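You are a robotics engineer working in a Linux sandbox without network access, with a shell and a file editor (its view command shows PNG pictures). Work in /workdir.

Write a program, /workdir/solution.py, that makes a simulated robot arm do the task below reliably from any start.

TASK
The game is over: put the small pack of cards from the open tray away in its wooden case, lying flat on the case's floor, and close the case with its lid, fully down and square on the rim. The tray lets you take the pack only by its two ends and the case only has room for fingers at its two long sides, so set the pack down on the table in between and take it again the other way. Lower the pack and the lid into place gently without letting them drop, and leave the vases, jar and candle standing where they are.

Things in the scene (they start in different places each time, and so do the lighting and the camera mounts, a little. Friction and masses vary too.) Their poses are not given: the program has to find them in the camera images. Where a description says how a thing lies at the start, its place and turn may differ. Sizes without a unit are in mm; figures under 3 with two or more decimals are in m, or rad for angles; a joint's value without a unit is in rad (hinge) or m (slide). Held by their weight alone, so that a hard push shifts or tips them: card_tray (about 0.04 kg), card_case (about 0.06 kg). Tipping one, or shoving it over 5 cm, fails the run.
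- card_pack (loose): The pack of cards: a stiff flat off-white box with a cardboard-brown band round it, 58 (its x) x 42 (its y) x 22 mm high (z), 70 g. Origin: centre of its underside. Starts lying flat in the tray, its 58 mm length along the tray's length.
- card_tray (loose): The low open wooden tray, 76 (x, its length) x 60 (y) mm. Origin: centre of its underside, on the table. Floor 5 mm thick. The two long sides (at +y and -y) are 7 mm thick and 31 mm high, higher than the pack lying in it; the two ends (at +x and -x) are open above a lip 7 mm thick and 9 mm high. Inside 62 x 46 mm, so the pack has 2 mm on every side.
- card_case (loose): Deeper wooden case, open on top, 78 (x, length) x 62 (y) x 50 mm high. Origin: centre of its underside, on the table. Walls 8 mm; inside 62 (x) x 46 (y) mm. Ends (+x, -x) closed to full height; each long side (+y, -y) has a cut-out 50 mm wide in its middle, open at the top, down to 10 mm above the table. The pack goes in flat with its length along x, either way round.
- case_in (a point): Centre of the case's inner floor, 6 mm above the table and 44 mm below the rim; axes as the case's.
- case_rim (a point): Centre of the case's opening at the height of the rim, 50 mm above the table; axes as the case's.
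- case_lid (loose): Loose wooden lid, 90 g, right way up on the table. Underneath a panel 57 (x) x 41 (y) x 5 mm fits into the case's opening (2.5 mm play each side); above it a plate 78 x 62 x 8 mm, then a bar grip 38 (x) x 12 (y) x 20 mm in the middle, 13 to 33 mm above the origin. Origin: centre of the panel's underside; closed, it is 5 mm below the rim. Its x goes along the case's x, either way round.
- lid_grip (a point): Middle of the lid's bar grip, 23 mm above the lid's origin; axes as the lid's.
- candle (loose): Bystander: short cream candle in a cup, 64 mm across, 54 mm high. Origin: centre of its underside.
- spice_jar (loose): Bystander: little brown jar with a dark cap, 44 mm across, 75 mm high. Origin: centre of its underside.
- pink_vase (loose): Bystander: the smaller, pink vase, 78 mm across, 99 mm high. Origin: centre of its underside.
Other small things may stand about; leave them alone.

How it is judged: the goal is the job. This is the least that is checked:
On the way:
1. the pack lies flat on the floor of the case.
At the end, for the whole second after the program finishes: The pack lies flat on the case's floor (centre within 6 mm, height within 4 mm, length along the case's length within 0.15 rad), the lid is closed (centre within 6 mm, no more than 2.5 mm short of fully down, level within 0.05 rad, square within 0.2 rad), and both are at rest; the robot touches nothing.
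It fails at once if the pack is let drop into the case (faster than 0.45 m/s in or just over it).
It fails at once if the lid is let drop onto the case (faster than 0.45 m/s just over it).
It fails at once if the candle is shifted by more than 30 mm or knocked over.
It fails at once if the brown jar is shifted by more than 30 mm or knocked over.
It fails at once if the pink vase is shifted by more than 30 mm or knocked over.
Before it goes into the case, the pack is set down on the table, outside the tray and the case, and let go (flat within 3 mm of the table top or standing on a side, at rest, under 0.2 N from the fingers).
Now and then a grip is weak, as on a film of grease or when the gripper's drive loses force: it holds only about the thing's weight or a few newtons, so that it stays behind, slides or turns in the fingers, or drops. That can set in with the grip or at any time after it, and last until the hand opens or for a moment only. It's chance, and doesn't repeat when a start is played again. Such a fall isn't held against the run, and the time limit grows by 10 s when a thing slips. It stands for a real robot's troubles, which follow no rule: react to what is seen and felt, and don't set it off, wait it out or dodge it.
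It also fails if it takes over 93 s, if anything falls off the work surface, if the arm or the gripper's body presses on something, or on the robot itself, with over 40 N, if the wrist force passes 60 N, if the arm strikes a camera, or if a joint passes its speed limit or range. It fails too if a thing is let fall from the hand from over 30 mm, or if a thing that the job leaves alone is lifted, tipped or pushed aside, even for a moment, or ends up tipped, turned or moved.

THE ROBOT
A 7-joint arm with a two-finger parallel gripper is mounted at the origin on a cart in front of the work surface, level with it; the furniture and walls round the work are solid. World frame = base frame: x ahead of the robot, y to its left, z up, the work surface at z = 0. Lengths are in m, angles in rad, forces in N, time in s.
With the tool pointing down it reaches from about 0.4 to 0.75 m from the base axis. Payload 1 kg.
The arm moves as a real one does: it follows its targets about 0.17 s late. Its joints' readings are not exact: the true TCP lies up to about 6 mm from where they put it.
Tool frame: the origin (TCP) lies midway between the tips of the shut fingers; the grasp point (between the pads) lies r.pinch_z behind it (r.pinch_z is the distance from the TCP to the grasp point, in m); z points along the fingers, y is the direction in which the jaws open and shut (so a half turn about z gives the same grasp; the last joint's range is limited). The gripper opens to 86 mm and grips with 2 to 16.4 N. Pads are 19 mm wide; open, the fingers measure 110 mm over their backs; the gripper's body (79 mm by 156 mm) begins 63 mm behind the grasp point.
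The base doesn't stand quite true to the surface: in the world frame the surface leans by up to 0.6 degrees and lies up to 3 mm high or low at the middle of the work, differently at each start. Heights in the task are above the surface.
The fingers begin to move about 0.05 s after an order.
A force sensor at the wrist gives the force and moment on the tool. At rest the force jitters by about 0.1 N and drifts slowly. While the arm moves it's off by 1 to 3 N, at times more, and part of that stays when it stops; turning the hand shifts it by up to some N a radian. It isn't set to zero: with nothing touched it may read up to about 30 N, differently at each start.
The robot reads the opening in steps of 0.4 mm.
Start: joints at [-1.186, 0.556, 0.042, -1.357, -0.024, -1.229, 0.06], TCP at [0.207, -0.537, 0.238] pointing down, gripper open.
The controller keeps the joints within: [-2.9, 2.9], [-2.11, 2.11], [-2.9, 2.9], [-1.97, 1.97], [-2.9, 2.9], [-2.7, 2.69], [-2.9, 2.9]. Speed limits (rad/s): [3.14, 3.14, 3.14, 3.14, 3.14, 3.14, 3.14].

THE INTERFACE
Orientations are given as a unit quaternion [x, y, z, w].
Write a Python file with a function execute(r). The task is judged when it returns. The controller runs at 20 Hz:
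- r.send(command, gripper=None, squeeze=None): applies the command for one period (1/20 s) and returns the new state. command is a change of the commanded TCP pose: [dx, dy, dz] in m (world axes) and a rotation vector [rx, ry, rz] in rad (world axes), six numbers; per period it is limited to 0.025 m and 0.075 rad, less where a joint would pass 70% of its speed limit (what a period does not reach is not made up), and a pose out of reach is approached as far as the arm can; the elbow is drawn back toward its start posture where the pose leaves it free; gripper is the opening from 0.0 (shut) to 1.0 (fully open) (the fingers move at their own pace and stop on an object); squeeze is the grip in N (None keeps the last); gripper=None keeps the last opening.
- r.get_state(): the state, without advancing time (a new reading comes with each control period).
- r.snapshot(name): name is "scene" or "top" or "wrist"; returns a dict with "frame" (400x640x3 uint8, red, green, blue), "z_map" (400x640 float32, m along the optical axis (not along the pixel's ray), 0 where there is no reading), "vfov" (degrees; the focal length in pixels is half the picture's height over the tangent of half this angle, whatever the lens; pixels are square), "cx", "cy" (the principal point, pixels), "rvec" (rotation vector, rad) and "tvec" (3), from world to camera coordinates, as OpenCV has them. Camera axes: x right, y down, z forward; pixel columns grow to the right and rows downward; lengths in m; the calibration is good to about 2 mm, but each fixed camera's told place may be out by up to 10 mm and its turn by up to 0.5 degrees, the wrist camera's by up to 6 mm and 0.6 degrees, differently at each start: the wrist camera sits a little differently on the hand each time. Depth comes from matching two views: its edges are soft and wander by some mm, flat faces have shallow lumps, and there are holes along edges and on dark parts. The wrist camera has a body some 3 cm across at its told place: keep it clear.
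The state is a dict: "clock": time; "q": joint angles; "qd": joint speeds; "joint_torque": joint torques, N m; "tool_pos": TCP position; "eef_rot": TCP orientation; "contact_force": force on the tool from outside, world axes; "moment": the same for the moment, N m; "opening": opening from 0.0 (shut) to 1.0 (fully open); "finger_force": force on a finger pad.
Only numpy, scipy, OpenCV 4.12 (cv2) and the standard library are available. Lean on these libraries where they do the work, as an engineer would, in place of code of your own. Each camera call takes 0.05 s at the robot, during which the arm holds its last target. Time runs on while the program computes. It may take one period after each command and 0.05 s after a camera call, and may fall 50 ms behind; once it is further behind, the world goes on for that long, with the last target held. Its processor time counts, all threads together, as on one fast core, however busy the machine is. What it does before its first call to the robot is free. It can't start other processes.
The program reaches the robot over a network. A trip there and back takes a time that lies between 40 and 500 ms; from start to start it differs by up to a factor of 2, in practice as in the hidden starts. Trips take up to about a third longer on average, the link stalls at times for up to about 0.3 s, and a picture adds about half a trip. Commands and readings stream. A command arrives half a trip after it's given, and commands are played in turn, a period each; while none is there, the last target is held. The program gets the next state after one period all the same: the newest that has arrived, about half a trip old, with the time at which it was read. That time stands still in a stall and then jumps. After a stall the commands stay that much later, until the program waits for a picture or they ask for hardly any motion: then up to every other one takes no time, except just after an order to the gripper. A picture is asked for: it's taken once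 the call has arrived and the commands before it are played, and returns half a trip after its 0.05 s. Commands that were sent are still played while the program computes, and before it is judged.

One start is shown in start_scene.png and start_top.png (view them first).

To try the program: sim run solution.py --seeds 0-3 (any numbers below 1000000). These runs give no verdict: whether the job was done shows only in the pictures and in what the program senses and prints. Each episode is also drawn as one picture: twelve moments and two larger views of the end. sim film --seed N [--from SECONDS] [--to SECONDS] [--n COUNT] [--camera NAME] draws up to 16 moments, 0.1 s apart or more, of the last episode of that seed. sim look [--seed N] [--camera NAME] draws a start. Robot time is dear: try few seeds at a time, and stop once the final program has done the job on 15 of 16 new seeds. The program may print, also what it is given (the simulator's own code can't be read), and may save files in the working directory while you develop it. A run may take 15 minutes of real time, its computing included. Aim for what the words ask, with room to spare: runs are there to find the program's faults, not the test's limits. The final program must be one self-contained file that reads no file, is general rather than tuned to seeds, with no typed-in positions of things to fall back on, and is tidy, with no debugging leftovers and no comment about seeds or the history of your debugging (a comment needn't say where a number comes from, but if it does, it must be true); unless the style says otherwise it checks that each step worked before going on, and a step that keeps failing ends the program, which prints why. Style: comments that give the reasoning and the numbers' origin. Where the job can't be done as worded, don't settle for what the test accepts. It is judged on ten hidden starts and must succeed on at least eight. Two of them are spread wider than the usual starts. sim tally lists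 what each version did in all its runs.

View /workdir/start_scene.png

View /workdir/start_top.png

```bash
cd /workdir; ls -la; sim --help; sim run --help; sim look --help; sim film --help; nproc; python3 -c "import cv2,scipy,numpy;print(cv2.__version__,scipy.__version__,numpy.__version__)"; python3 -c "import matplotlib"
```

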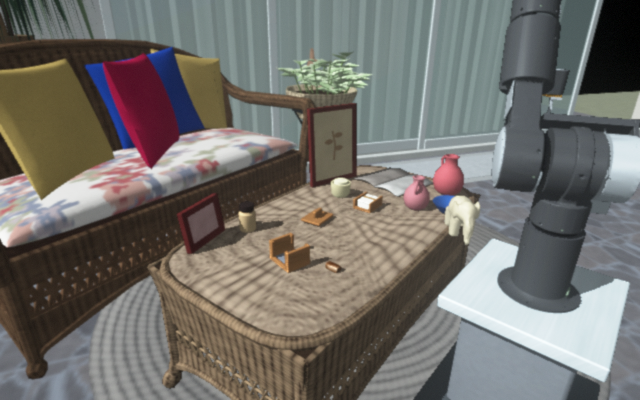

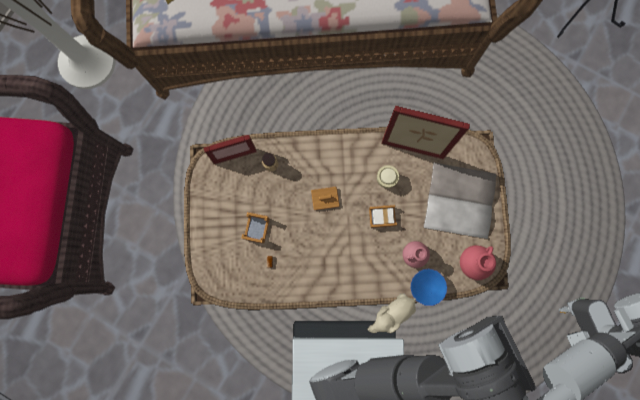

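```text
total 712
drwxr-xr-x  3 agent agent   4096 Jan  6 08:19 .
drwxr-xr-x 23 root  root    4096 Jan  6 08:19 ..
drwxr-xr-x  2 agent agent   4096 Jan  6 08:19 pics
-rw-r--r--  1 agent agent 366932 Jan  1  1970 start_scene.png
-rw-r--r--  1 agent agent 347680 Jan  1  1970 start_top.png
usage: sim [-h] {run,look,film,tally} ...

positional arguments:
  {run,look,film,tally}

options:
  -h, --help            show this help message and exit
usage: sim run [-h] [--seeds SEEDS] [--film] program

positional arguments:
  program

options:
  -h, --help     show this help message and exit
  --seeds SEEDS
  --film
usage: sim look [-h] [--seed SEED] [--camera CAMERA]

options:
  -h, --help       show this help message and exit
  --seed SEED
  --camera CAMERA
usage: sim film [-h] [--seed SEED] [--from START] [--to STOP] [--n N]
                [--camera CAMERA]

options:
  -h, --help       show this help message and exit
  --seed SEED
  --from START
  --to STOP
  --n N
  --camera CAMERA
4
4.12.0 1.16.1 2.3.5
Traceback (most recent call last):
  File "<string>", line 1, in <module>
    import matplotlib
ModuleNotFoundError: No module named 'matplotlib'
```

```bash
cd /workdir; for s in 1 2 3 4 5 6 7 8; do sim look --seed $s --camera top; done; sim look --seed 1 --camera wrist; ls pics; sim tally
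```

```text
picture: /workdir/pics/look_1.png
picture: /workdir/pics/look_2.png
picture: /workdir/pics/look_3.png
picture: /workdir/pics/look_4.png
picture: /workdir/pics/look_5.png
picture: /workdir/pics/look_6.png
picture: /workdir/pics/look_7.png
picture: /workdir/pics/look_8.png
picture: /workdir/pics/look_9.png
look_1.png
look_2.png
look_3.png
look_4.png
look_5.png
look_6.png
look_7.png
look_8.png
look_9.png
no runs yet
```

```bash
cd /workdir; python3 -c "
import cv2,numpy as np
ims=[cv2.imread(f'pics/look_{i}.png') for i in range(1,10)]
print([i.shape for i in ims])
ims=[cv2.resize(i[70:350,150:550],None,fx=1.5,fy=1.5) for i in ims]
cv2.imwrite('m.png',np.vstack([np.hstack(ims[i:i+3]) for i in (0,3,6)]))"
```

View /workdir/m.png

View /workdir/pics/look_9.png

```text
[(400, 640, 3), (400, 640, 3), (400, 640, 3), (400, 640, 3), (400, 640, 3), (400, 640, 3), (400, 640, 3), (400, 640, 3), (400, 640, 3)]
```

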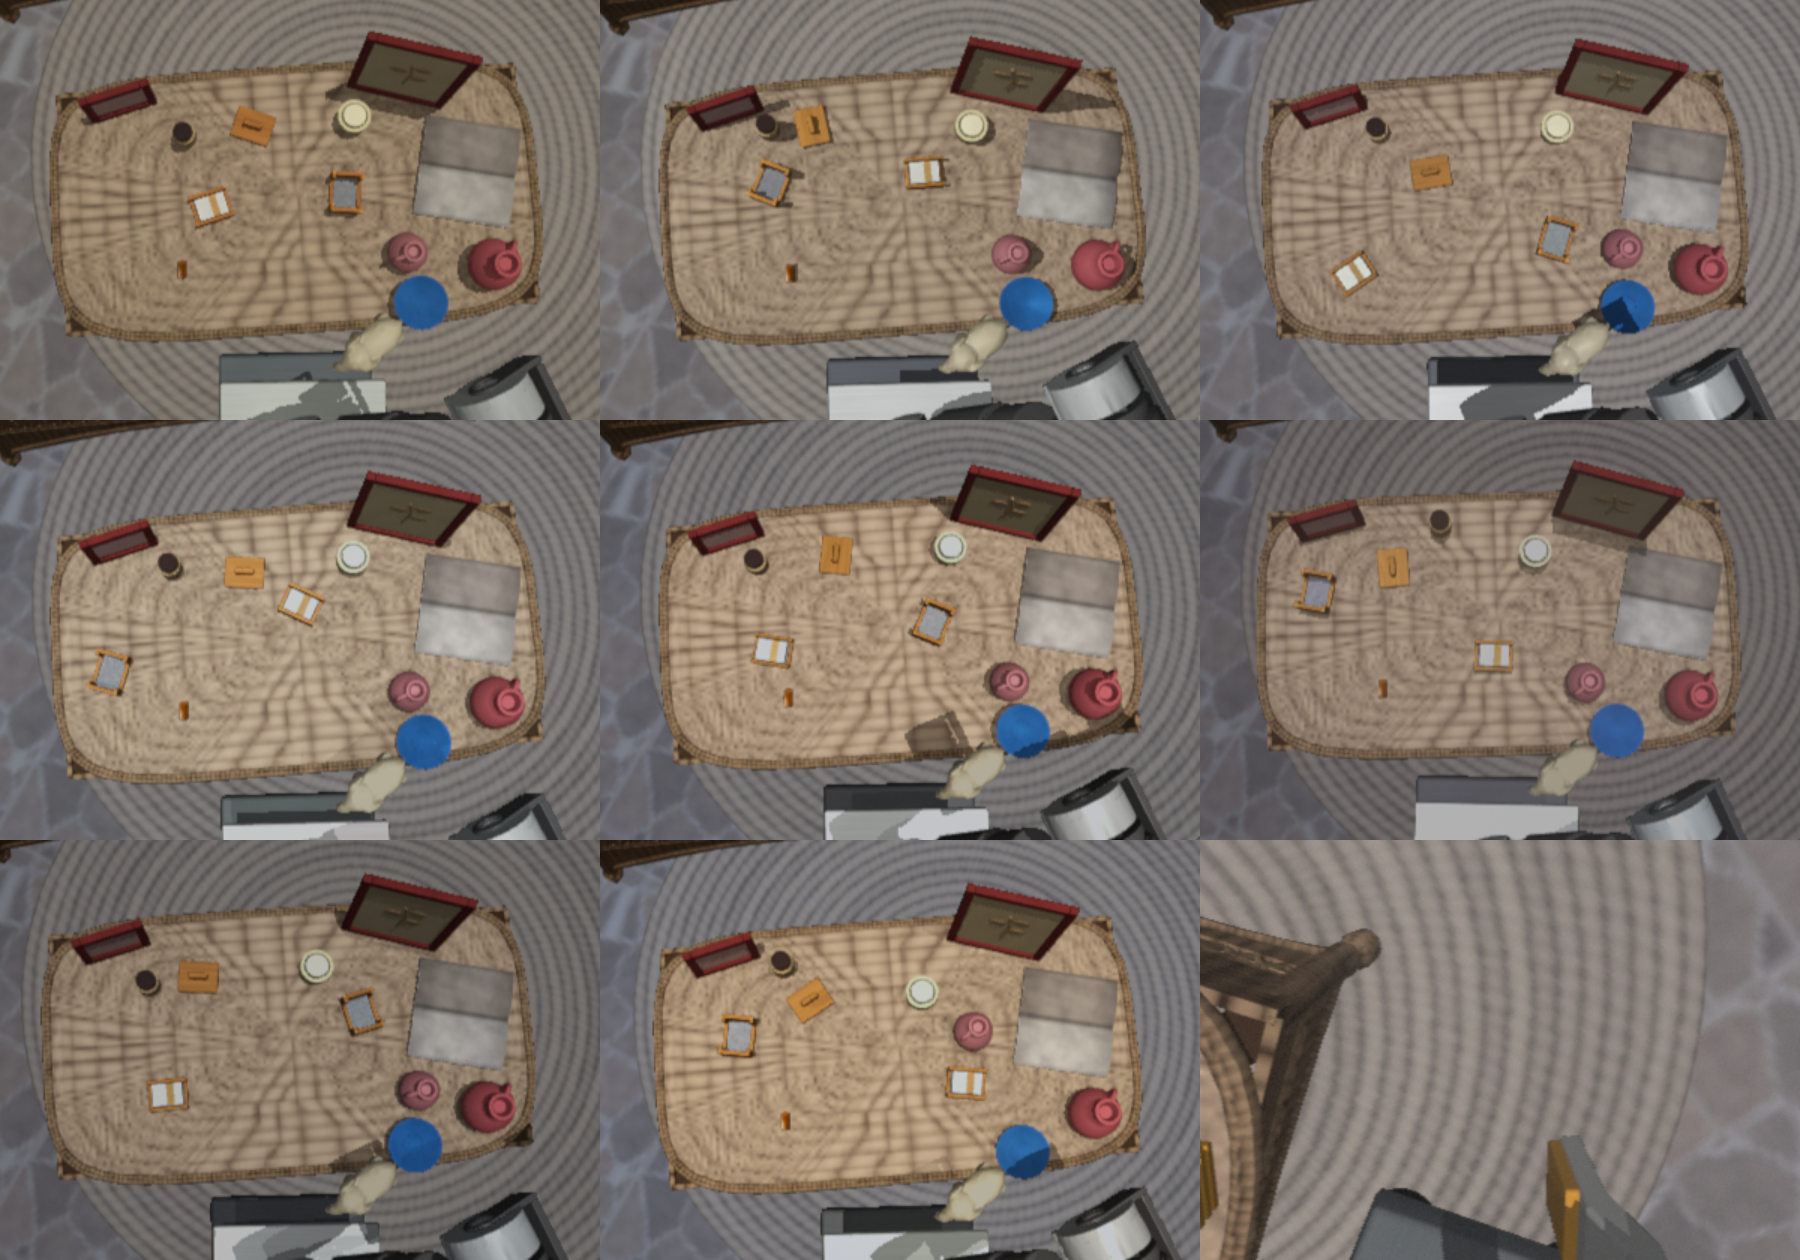

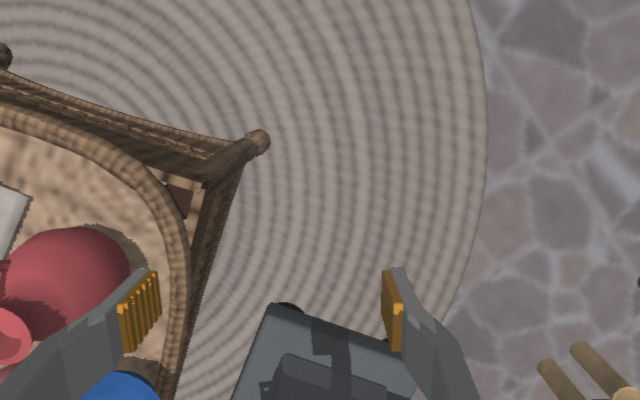

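```bash
cd /workdir; mkdir -p d; cat > probe.py <<'E'
import numpy as np, pickle, time
from scipy.spatial.transform import Rotation as R
def execute(r):
    s=r.get_state(); print(s, r.pinch_z, [a for a in dir(r) if a[0]!='_'])
    out={}
    for n in ("scene","top","wrist"):
        out[n]=r.snapshot(n); print(n,{k:v for k,v in out[n].items() if k not in("frame","z_map")}, r.get_state()['clock'])
    out['s']=r.get_state()
    print(R.from_quat(s['eef_rot']).as_matrix())
    pickle.dump(out,open('d/p0.pkl','wb'))
E
sim run probe.py --seeds 1
```

```text
seed 1: ran (2.03 s)
  peaks (forces smoothed over 0.04 s; joint_speed as a share of its limit): {'wrist_N': 0.19, 'joint_speed': 0.0}
  printed:
    {'clock': 0.0, 'q': array([-1.18669647,  0.55588179,  0.04342154, -1.36547679, -0.02169739,
           -1.22923723,  0.0602919 ]), 'qd': array([-5.15132139e-03, -5.30824364e-04, -6.75751044e-04,  7.98458082e-04,
           -3.31948998e-05,  1.47683918e-03,  5.23704637e-04]), 'joint_torque': array([  0.16030894, -39.92689112,  -1.58659552,   9.09359506,
            -0.5603671 ,  -0.06850832,   0.06237494]), 'tool_pos': array([ 0.20630203, -0.53286995,  0.23546318]), 'eef_rot': array([ 0.82458006, -0.56572797, -0.00298629, -0.00326811]), 'contact_force': array([  1.8093634 , -11.46262945,  -5.20888105]), 'moment': array([ 0.02715692, -0.00843854,  0.01554345]), 'finger_force': 0.0, 'opening': 0.9988543371522095} 0.0115 ['Unreachable', 'get_state', 'pinch_z', 'send', 'snapshot']
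    scene {'vfov': 53.25111399601821, 'cx': 323.55981589983594, 'cy': 197.50218703212835, 'rvec': array([ 0.83472094, -2.21908558,  1.41507072]), 'tvec': array([0.47599521, 0.16784708, 0.83274242])} 0.175
    top {'vfov': 44.047276294479865, 'cx': 325.4119947993213, 'cy': 199.12487683047377, 'rvec': array([ 2.1538628 , -2.19510933,  0.1055873 ]), 'tvec': array([0.09101275, 0.5041435 , 1.41666832])} 0.425
    wrist {'vfov': 52.219692622471165, 'cx': 322.08941844283055, 'cy': 205.49889131415677, 'rvec': array([-0.55986761,  3.00903162,  0.4344415 ]), 'tvec': array([-0.01605569,  0.51193435,  0.54587916])} 0.675
    [[ 0.3598859  -0.93299552 -0.00122715]
     [-0.93295648 -0.35988237  0.00876849]
     [-0.00862259 -0.00201078 -0.9999608 ]]
1 run
```

```bash
cd /workdir; cat > u.py <<'E'
import numpy as np, pickle, cv2
from scipy.spatial.transform import Rotation as R
def cloud(s):
    z=s['z_map']; f=200/np.tan(np.radians(s['vfov'])/2)
    v,u=np.mgrid[:400,:640]
    P=np.dstack([(u-s['cx'])/f*z,(v-s['cy'])/f*z,z])
    Rm=R.from_rotvec(s['rvec']).as_matrix()
    return (P-s['tvec'])@Rm
def campose(s):
    Rm=R.from_rotvec(s['rvec']).as_matrix(); return Rm.T,-Rm.T@s['tvec']
def hv(s,lo=-.01,hi=.08):
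    P=cloud(s); h=np.clip((P[...,2]-lo)/(hi-lo),0,1)
    im=cv2.applyColorMap((h*255).astype('u1'),cv2.COLORMAP_TURBO); im[s['z_map']==0]=0
    return im
E
python3 -c "
from u import *
o=pickle.load(open('d/p0.pkl','rb'))
s=o['s'];T=R.from_quat(s['eef_rot']).as_matrix()
for n in ('scene','top','wrist'): print(n,campose(o[n]))
Rc,pc=campose(o['wrist']); print(T.T@Rc,T.T@(pc-s['tool_pos']))
P=cloud(o['wrist']); L=(P-s['tool_pos'])@T
for uv in [(140,290),(150,275),(390,290),(395,275),(410,300)]: print(uv,o['wrist']['z_map'][uv[1],uv[0]],L[uv[1],uv[0]])
a=np.hstack([o['top']['frame'][...,::-1],hv(o['top'])])
z=o['wrist']['z_map']
b=np.hstack([o['wrist']['frame'][...,::-1],cv2.applyColorMap(np.clip(z/.4*255,0,255).astype('u1'),cv2.COLORMAP_TURBO)])
c=np.hstack([o['scene']['frame'][...,::-1],hv(o['scene'])])
cv2.imwrite('m.png',cv2.resize(np.vstack([a,b,c]),None,fx=1.4,fy=1.4))
"
```

View /workdir/m.png

```text
scene (array([[-7.52217374e-01, -2.78221465e-01,  5.97295437e-01],
       [-6.58914967e-01,  3.17205538e-01, -6.82064303e-01],
       [ 2.99509345e-04, -9.06627522e-01, -4.21931804e-01]]), array([-0.09264272,  0.82838222,  0.50339273]))
top (array([[-0.01906265, -0.99539595,  0.09393355],
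       [-0.99981621,  0.01878675, -0.00382076],
       [ 0.00203846, -0.09398912, -0.99557114]]), array([0.37048466, 0.08693755, 1.45759257]))
wrist (array([[-0.93317968, -0.34528978, -0.09975297],
       [-0.35940468,  0.8949665 ,  0.26431654],
       [-0.00199023,  0.28250651, -0.95926332]]), array([ 0.21623592, -0.60821948,  0.37898512]))
[[-5.54745251e-04 -9.61659932e-01 -2.74244174e-01]
 [ 9.99999844e-01 -5.53141550e-04 -8.31780610e-05]
 [-7.17068392e-05 -2.74244178e-01  9.61660089e-01]] [ 0.07265806  0.01761308 -0.14415847]
(140, 290) 0.14081834 [ 0.00603257 -0.04525036 -0.01673147]
(150, 275) 0.15233257 [ 0.00596753 -0.04665442 -0.00477685]
(390, 290) 0.13825722 [ 0.00719732  0.04059418 -0.01905511]
(395, 275) 0.14910711 [ 0.00732996  0.04422764 -0.00773451]
(410, 300) 0.13019821 [ 0.00794126  0.04563396 -0.02722283]
```

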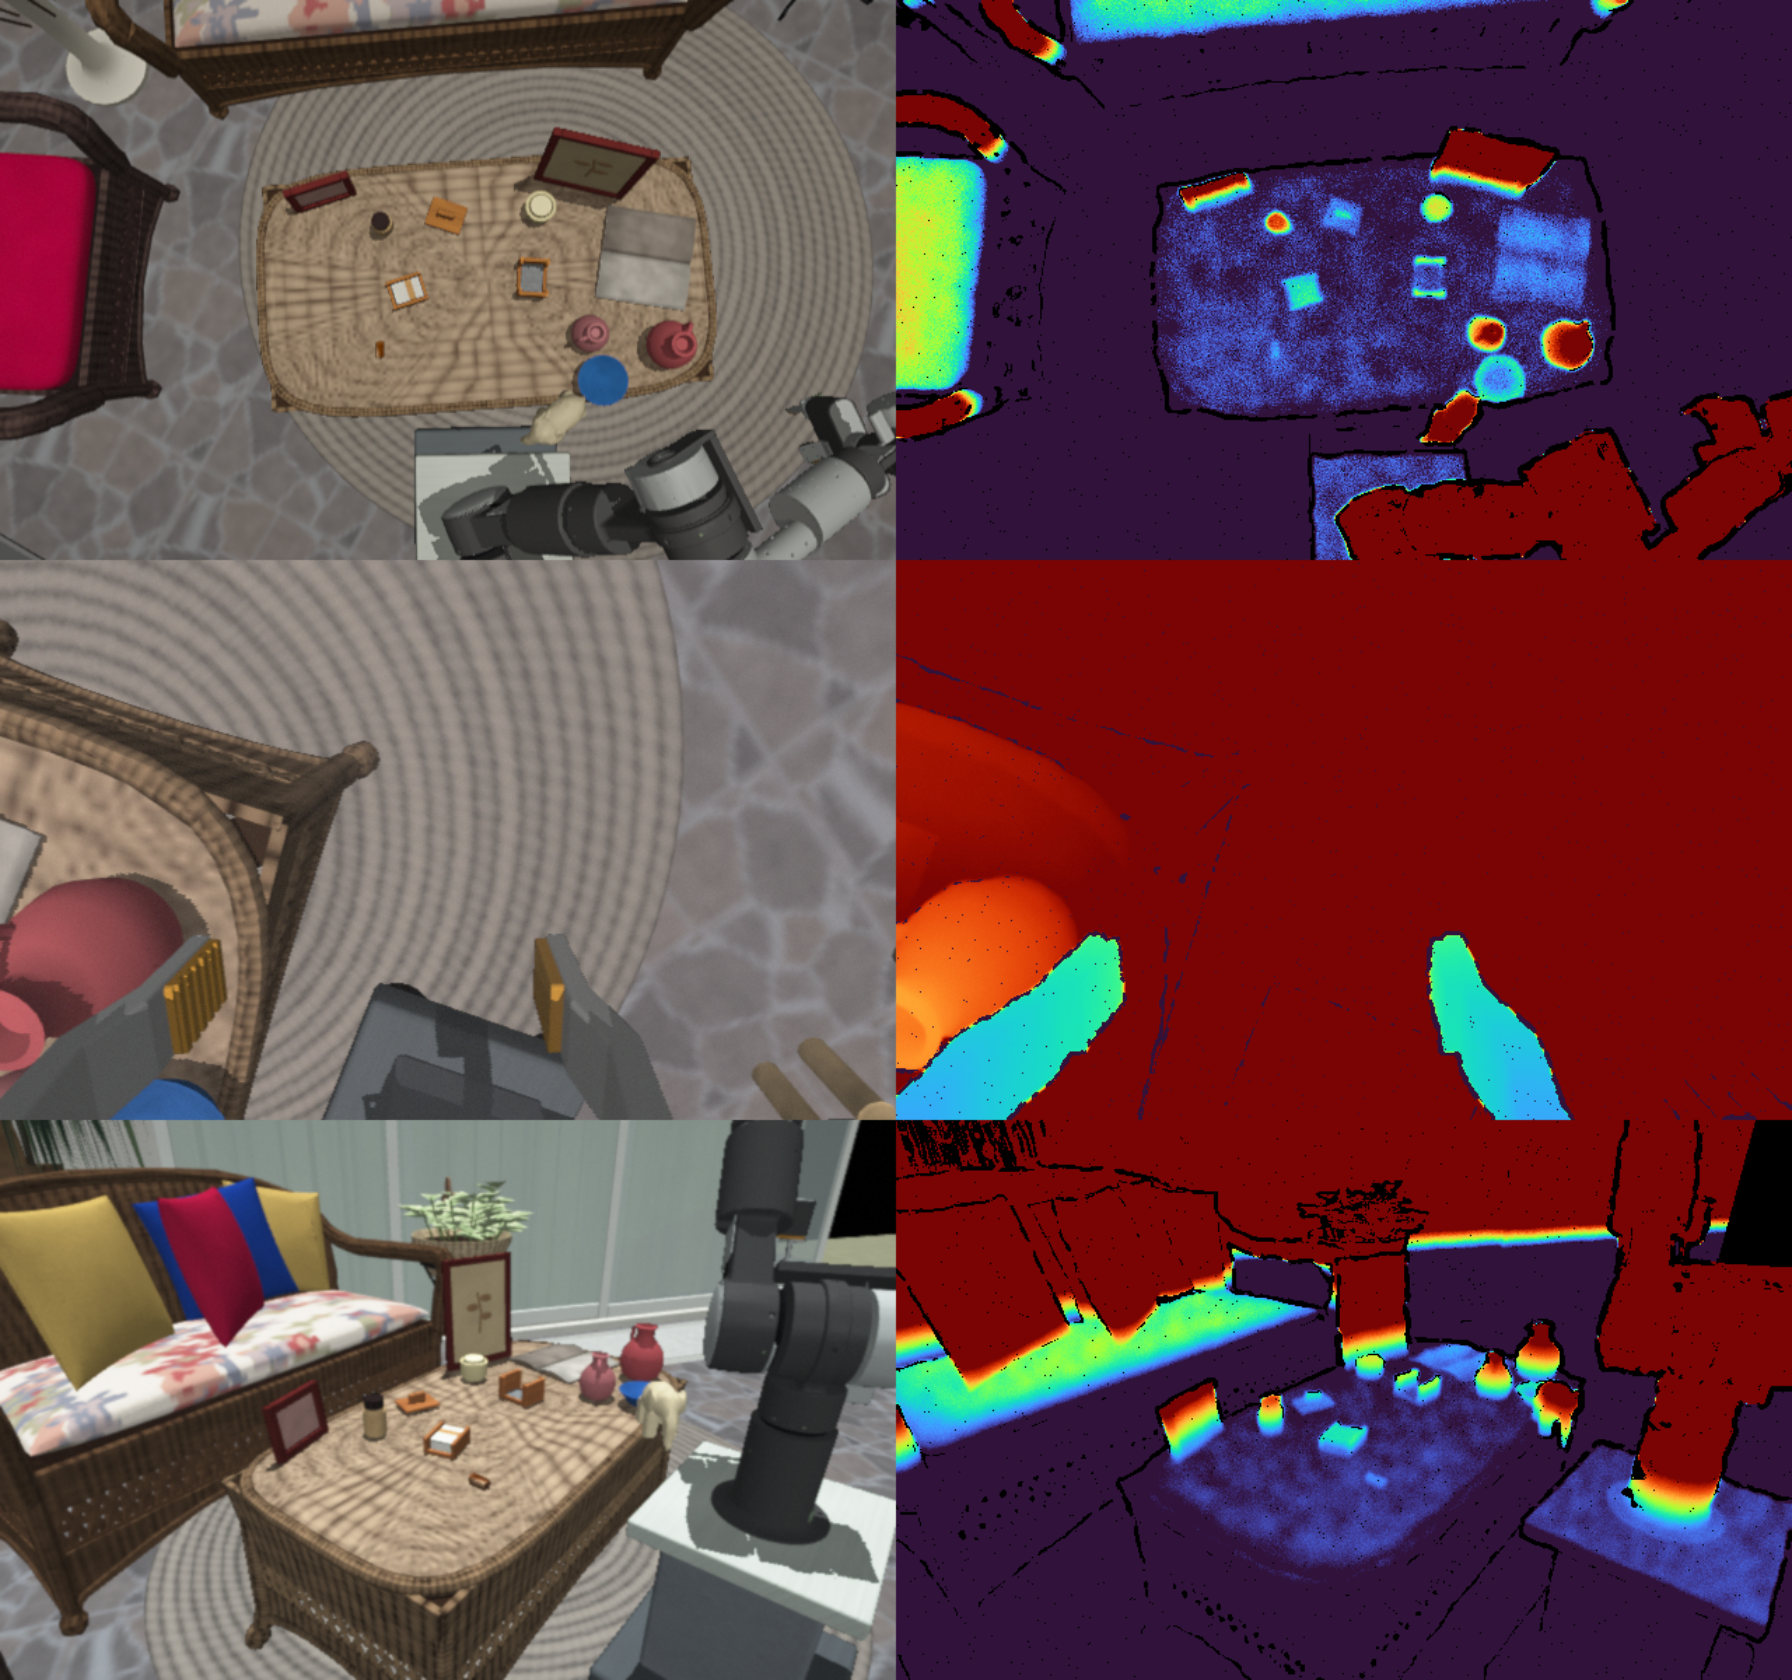

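```bash
cd /workdir; cat > probe.py <<'E'
import numpy as np, pickle, time, cv2
from scipy.spatial.transform import Rotation as R
def cloud(s):
    z=s['z_map']; f=200/np.tan(np.radians(s['vfov'])/2)
    v,u=np.mgrid[:400,:640]
    P=np.dstack([(u-s['cx'])/f*z,(v-s['cy'])/f*z,z])
    return (P-s['tvec'])@R.from_rotvec(s['rvec']).as_matrix()
def down(yaw): return R.from_euler('z',yaw)*R.from_euler('x',np.pi)
def execute(r):
    out={'views':[], 'log':[]}
    for n in ("scene","top","wrist"): out[n]=r.snapshot(n)
    out['top2']=r.snapshot('top')
    s=r.get_state(); out['s']=s
    top=out['top']; P=cloud(top); hsv=cv2.cvtColor(top['frame'],cv2.COLOR_RGB2HSV)
    m=(hsv[...,0]>8)&(hsv[...,0]<22)&(hsv[...,1]>140)&(hsv[...,2]>70)&(abs(P[...,2]-.02)<.05)&(P[...,0]>.33)&(P[...,0]<.8)&(abs(P[...,1])<.42)
    m=cv2.morphologyEx(m.astype('u1'),cv2.MORPH_CLOSE,np.ones((9,9)))
    n,lab,st,_=cv2.connectedComponentsWithStats(m)
    idx=np.argsort(-st[1:,4])[:3]+1
    C=sorted([np.median(P[lab==i],axis=0) for i in idx],key=lambda c:c[1]); print(C,st[idx,4])
    cur=[s['tool_pos'].copy(),R.from_quat(s['eef_rot'])]
    def go(p,yaw,g=None,v=.3):
        p=np.array(p); d=p-cur[0]; w=(down(yaw)*cur[1].inv()).as_rotvec()
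        n=int(max(np.linalg.norm(d)/v,np.linalg.norm(w)/.9,.4)*1.5*20)
        t=np.linspace(0,1,n+1); e=np.diff(3*t**2-2*t**3)
        for k in e: out['log'].append((cur[0]+0,r.send(np.r_[d*k,w*k],gripper=g))); cur[0]=cur[0]+d*k
        cur[1]=down(yaw)
        for k in range(14): out['log'].append((cur[0]+0,r.send(np.zeros(6))))
        t0=r.get_state()['clock']
        sn=r.snapshot('wrist'); s=r.get_state(); out['views'].append((sn,s))
        print(np.round(p,3),yaw,'err',np.round((s['tool_pos']-p)*1e3,2),np.round((R.from_quat(s['eef_rot'])*cur[1].inv()).as_rotvec(),4),np.round(s['q'],2),round(t0,2),round(s['clock'],2),np.round(s['contact_force'],1))
    go([.40,-.38,.27],-.8)
    for j,c in enumerate(C):
        go([c[0]-.02,c[1],.17],0,1.)
        go([c[0],c[1],.085],0,[1.,.5,0.][j],v=.15)
        if j==1:
            go([c[0],c[1],.12],1.5,1.); go([c[0],c[1],.12],0.,.7); go([c[0],c[1],.12],-1.5,.25)
        go([c[0],c[1],.17],0,1.,v=.2)
    pickle.dump(out,open('d/p_%d.pkl'%int(abs(C[0][1])*1e4),'wb'))
E
sim run probe.py --seeds 1-2; ls d pics
```

```text
seed 1: ran (33.56 s)
  peaks (forces smoothed over 0.04 s; joint_speed as a share of its limit): {'wrist_N': 1.38, 'joint_speed': 0.27}
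  printed:
    [array([ 0.50828088, -0.07678944,  0.02176454]), array([0.64290201, 0.10052887, 0.00348786]), array([0.48285548, 0.18787034, 0.0129464 ])] [517 252 220]
    [ 0.4  -0.38  0.27] -0.8 err [ 0.29 -3.82  3.18] [-0.0082 -0.0044 -0.0006] [-0.8   0.47  0.12 -1.4  -0.06 -1.27  0.13] 2.84 3.12 [  2.2 -10.9  -5.1]
    [ 0.488 -0.077  0.17 ] 0 err [ 0.1 -3.7  2.8] [-0.0022 -0.0082 -0.0001] [-0.22  0.44  0.15 -1.76 -0.08 -0.94 -0.04] 5.47 5.72 [  2.  -10.4  -5.2]
    [ 0.508 -0.077  0.085] 0 err [ 0.23 -3.67  2.89] [-0.0022 -0.0087 -0.0004] [-0.15  0.61  0.06 -1.76 -0.05 -0.76 -0.07] 7.25 7.53 [  2.  -10.5  -5.3]
    [ 0.508 -0.077  0.17 ] 0 err [ 0.36 -3.71  3.29] [-0.0021 -0.0091 -0.0005] [-0.13  0.5   0.03 -1.67 -0.02 -0.97 -0.09] 8.83 9.07 [  2.  -10.5  -5.3]
    [0.623 0.101 0.17 ] 0 err [ 0.44 -3.15  2.99] [-0.0023 -0.0088  0.0004] [ 0.14  0.71  0.1  -1.27 -0.08 -1.16  0.25] 10.83 11.08 [  2.2 -10.3  -4.9]
    [0.643 0.101 0.085] 0 err [-0.52 -4.51  2.46] [-0.0044 -0.007   0.0002] [ 0.14  0.84  0.09 -1.27 -0.09 -1.02  0.25] 12.64 12.89 [  2.2 -10.3  -4.9]
    [0.643 0.101 0.12 ] 1.5 err [ 0.86 -3.48  5.44] [ 0.0086 -0.0063 -0.    ] [ 0.04  0.77  0.27 -1.29 -0.21 -1.1  -1.17] 16.09 16.4 [  1.2 -10.   -5.2]
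    [0.643 0.101 0.12 ] 0.0 err [ 0.26 -3.92  2.72] [-0.0024 -0.0077 -0.0008] [ 0.21  0.83 -0.03 -1.2   0.02 -1.1   0.17] 19.58 19.84 [  2.1 -10.7  -5.3]
    [0.643 0.101 0.12 ] -1.5 err [ 0.5  -3.87  2.57] [-0.009   0.002  -0.0006] [ 0.25  0.86 -0.12 -1.16  0.09 -1.13  1.63] 23.06 23.32 [  1.7 -11.3  -5.1]
    [0.643 0.101 0.17 ] 0 err [ 0.4  -3.56  4.2 ] [-0.0019 -0.0104 -0.    ] [ 0.08  0.73  0.21 -1.22 -0.15 -1.2   0.29] 26.52 26.77 [  2.2 -10.7  -5. ]
    [0.463 0.188 0.17 ] 0 err [-0.51 -4.21  3.22] [-0.0023 -0.0083 -0.0011] [ 0.4   0.47  0.04 -1.72 -0.03 -0.95  0.46] 28.46 28.82 [  2.5 -10.5  -5.3]
    [0.483 0.188 0.085] 0 err [-1.21 -5.    2.14] [-0.0034 -0.0056 -0.0016] [ 0.41  0.63  0.01 -1.74 -0.01 -0.77  0.42] 30.38 30.62 [  2.3 -10.3  -5.1]
    [0.483 0.188 0.17 ] 0 err [ 0.29 -3.73  2.95] [-0.0021 -0.0085 -0.0004] [ 0.42  0.51 -0.01 -1.65 -0.   -0.97  0.41] 31.93 32.2 [  2.1 -10.4  -5.3]
seed 2: ran (34.09 s)
  peaks (forces smoothed over 0.04 s; joint_speed as a share of its limit): {'wrist_N': 1.45, 'joint_speed': 0.27}
  printed:
    [array([ 0.56659934, -0.04610516,  0.02190596]), array([0.67197356, 0.18194025, 0.01844153]), array([0.56188457, 0.26953797, 0.02877111])] [500 279 181]
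    [ 0.4  -0.38  0.27] -0.8 err [ 0.14 -3.88  3.2 ] [-0.0083 -0.0044 -0.0008] [-0.8   0.47  0.12 -1.4  -0.06 -1.27  0.13] 2.8 3.07 [ -0.3  -4.4 -17.4]
    [ 0.547 -0.046  0.17 ] 0 err [ 0.26 -3.73  2.97] [-0.0023 -0.0087 -0.0004] [-0.16  0.53  0.18 -1.59 -0.11 -1.01  0.05] 5.6 5.89 [ -0.7  -4.2 -17. ]
    [ 0.567 -0.046  0.085] 0 err [ 0.08 -3.79  2.92] [-0.0023 -0.0085 -0.0005] [-0.1   0.69  0.09 -1.59 -0.08 -0.85  0.02] 7.44 7.68 [ -0.6  -4.3 -17.3]
    [ 0.567 -0.046  0.17 ] 0 err [ 0.19 -3.75  3.18] [-0.0022 -0.0089 -0.0007] [-0.09  0.59  0.07 -1.5  -0.05 -1.05 -0.  ] 8.99 9.26 [ -0.3  -4.2 -17.7]
    [0.652 0.182 0.17 ] 0 err [ 0.31 -3.19  3.  ] [-0.0026 -0.009   0.0004] [ 0.23  0.81  0.15 -1.08 -0.12 -1.26  0.37] 11.15 11.45 [ -0.5  -4.5 -17.3]
    [0.672 0.182 0.085] 0 err [ 0.39 -4.89  2.99] [-0.0042 -0.0089 -0.0005] [ 0.23  0.93  0.14 -1.08 -0.13 -1.13  0.37] 13.01 13.25 [ -0.7  -4.  -17.1]
    [0.672 0.182 0.12 ] 1.5 err [ 0.55 -3.55  5.12] [ 0.0088 -0.0055 -0.0003] [ 0.15  0.87  0.3  -1.09 -0.24 -1.2  -1.07] 16.46 16.74 [ -0.8  -4.3 -17.3]
    [0.672 0.182 0.12 ] 0.0 err [-0.05 -3.98  2.66] [-0.0027 -0.0071 -0.001 ] [ 0.29  0.92  0.02 -1.01 -0.03 -1.21  0.31] 19.93 20.32 [ -0.5  -4.2 -17.5]
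    [0.672 0.182 0.12 ] -1.5 err [-0.24 -4.02  0.25] [-0.01    0.0054 -0.0008] [ 0.32  0.95 -0.04 -0.96  0.03 -1.23  1.78] 23.52 23.78 [ -0.5  -4.5 -16.7]
    [0.672 0.182 0.17 ] 0 err [ 0.46 -3.58  4.97] [-0.0016 -0.0114 -0.0003] [ 0.18  0.84  0.25 -1.01 -0.2  -1.31  0.41] 26.98 27.32 [ -0.4  -4.1 -17.4]
    [0.542 0.27  0.17 ] 0 err [-0.43 -4.22  2.9 ] [-0.0028 -0.0078 -0.0015] [ 0.43  0.65  0.12 -1.38 -0.09 -1.11  0.57] 28.77 29.08 [ -0.2  -4.4 -17.2]
    [0.562 0.27  0.085] 0 err [ 0.21 -4.21  2.96] [-0.0024 -0.0085 -0.0011] [ 0.43  0.79  0.09 -1.39 -0.08 -0.96  0.54] 30.63 31.12 [ -0.4  -4.4 -17.3]
    [0.562 0.27  0.17 ] 0 err [-0.15 -2.71  2.76] [-0.0007 -0.0078  0.0008] [ 0.43  0.7   0.09 -1.3  -0.07 -1.14  0.53] 32.42 32.73 [ -0.8  -4.3 -17.4]
seed 1 drawn, picture: /workdir/pics/film_3_1.png
seed 2 drawn, picture: /workdir/pics/film_3_2.png
2 run
d:
p0.pkl
p_461.pkl
p_767.pkl

pics:
film_3_1.png
film_3_2.png
look_1.png
look_2.png
look_3.png
look_4.png
look_5.png
look_6.png
look_7.png
look_8.png
look_9.png
```

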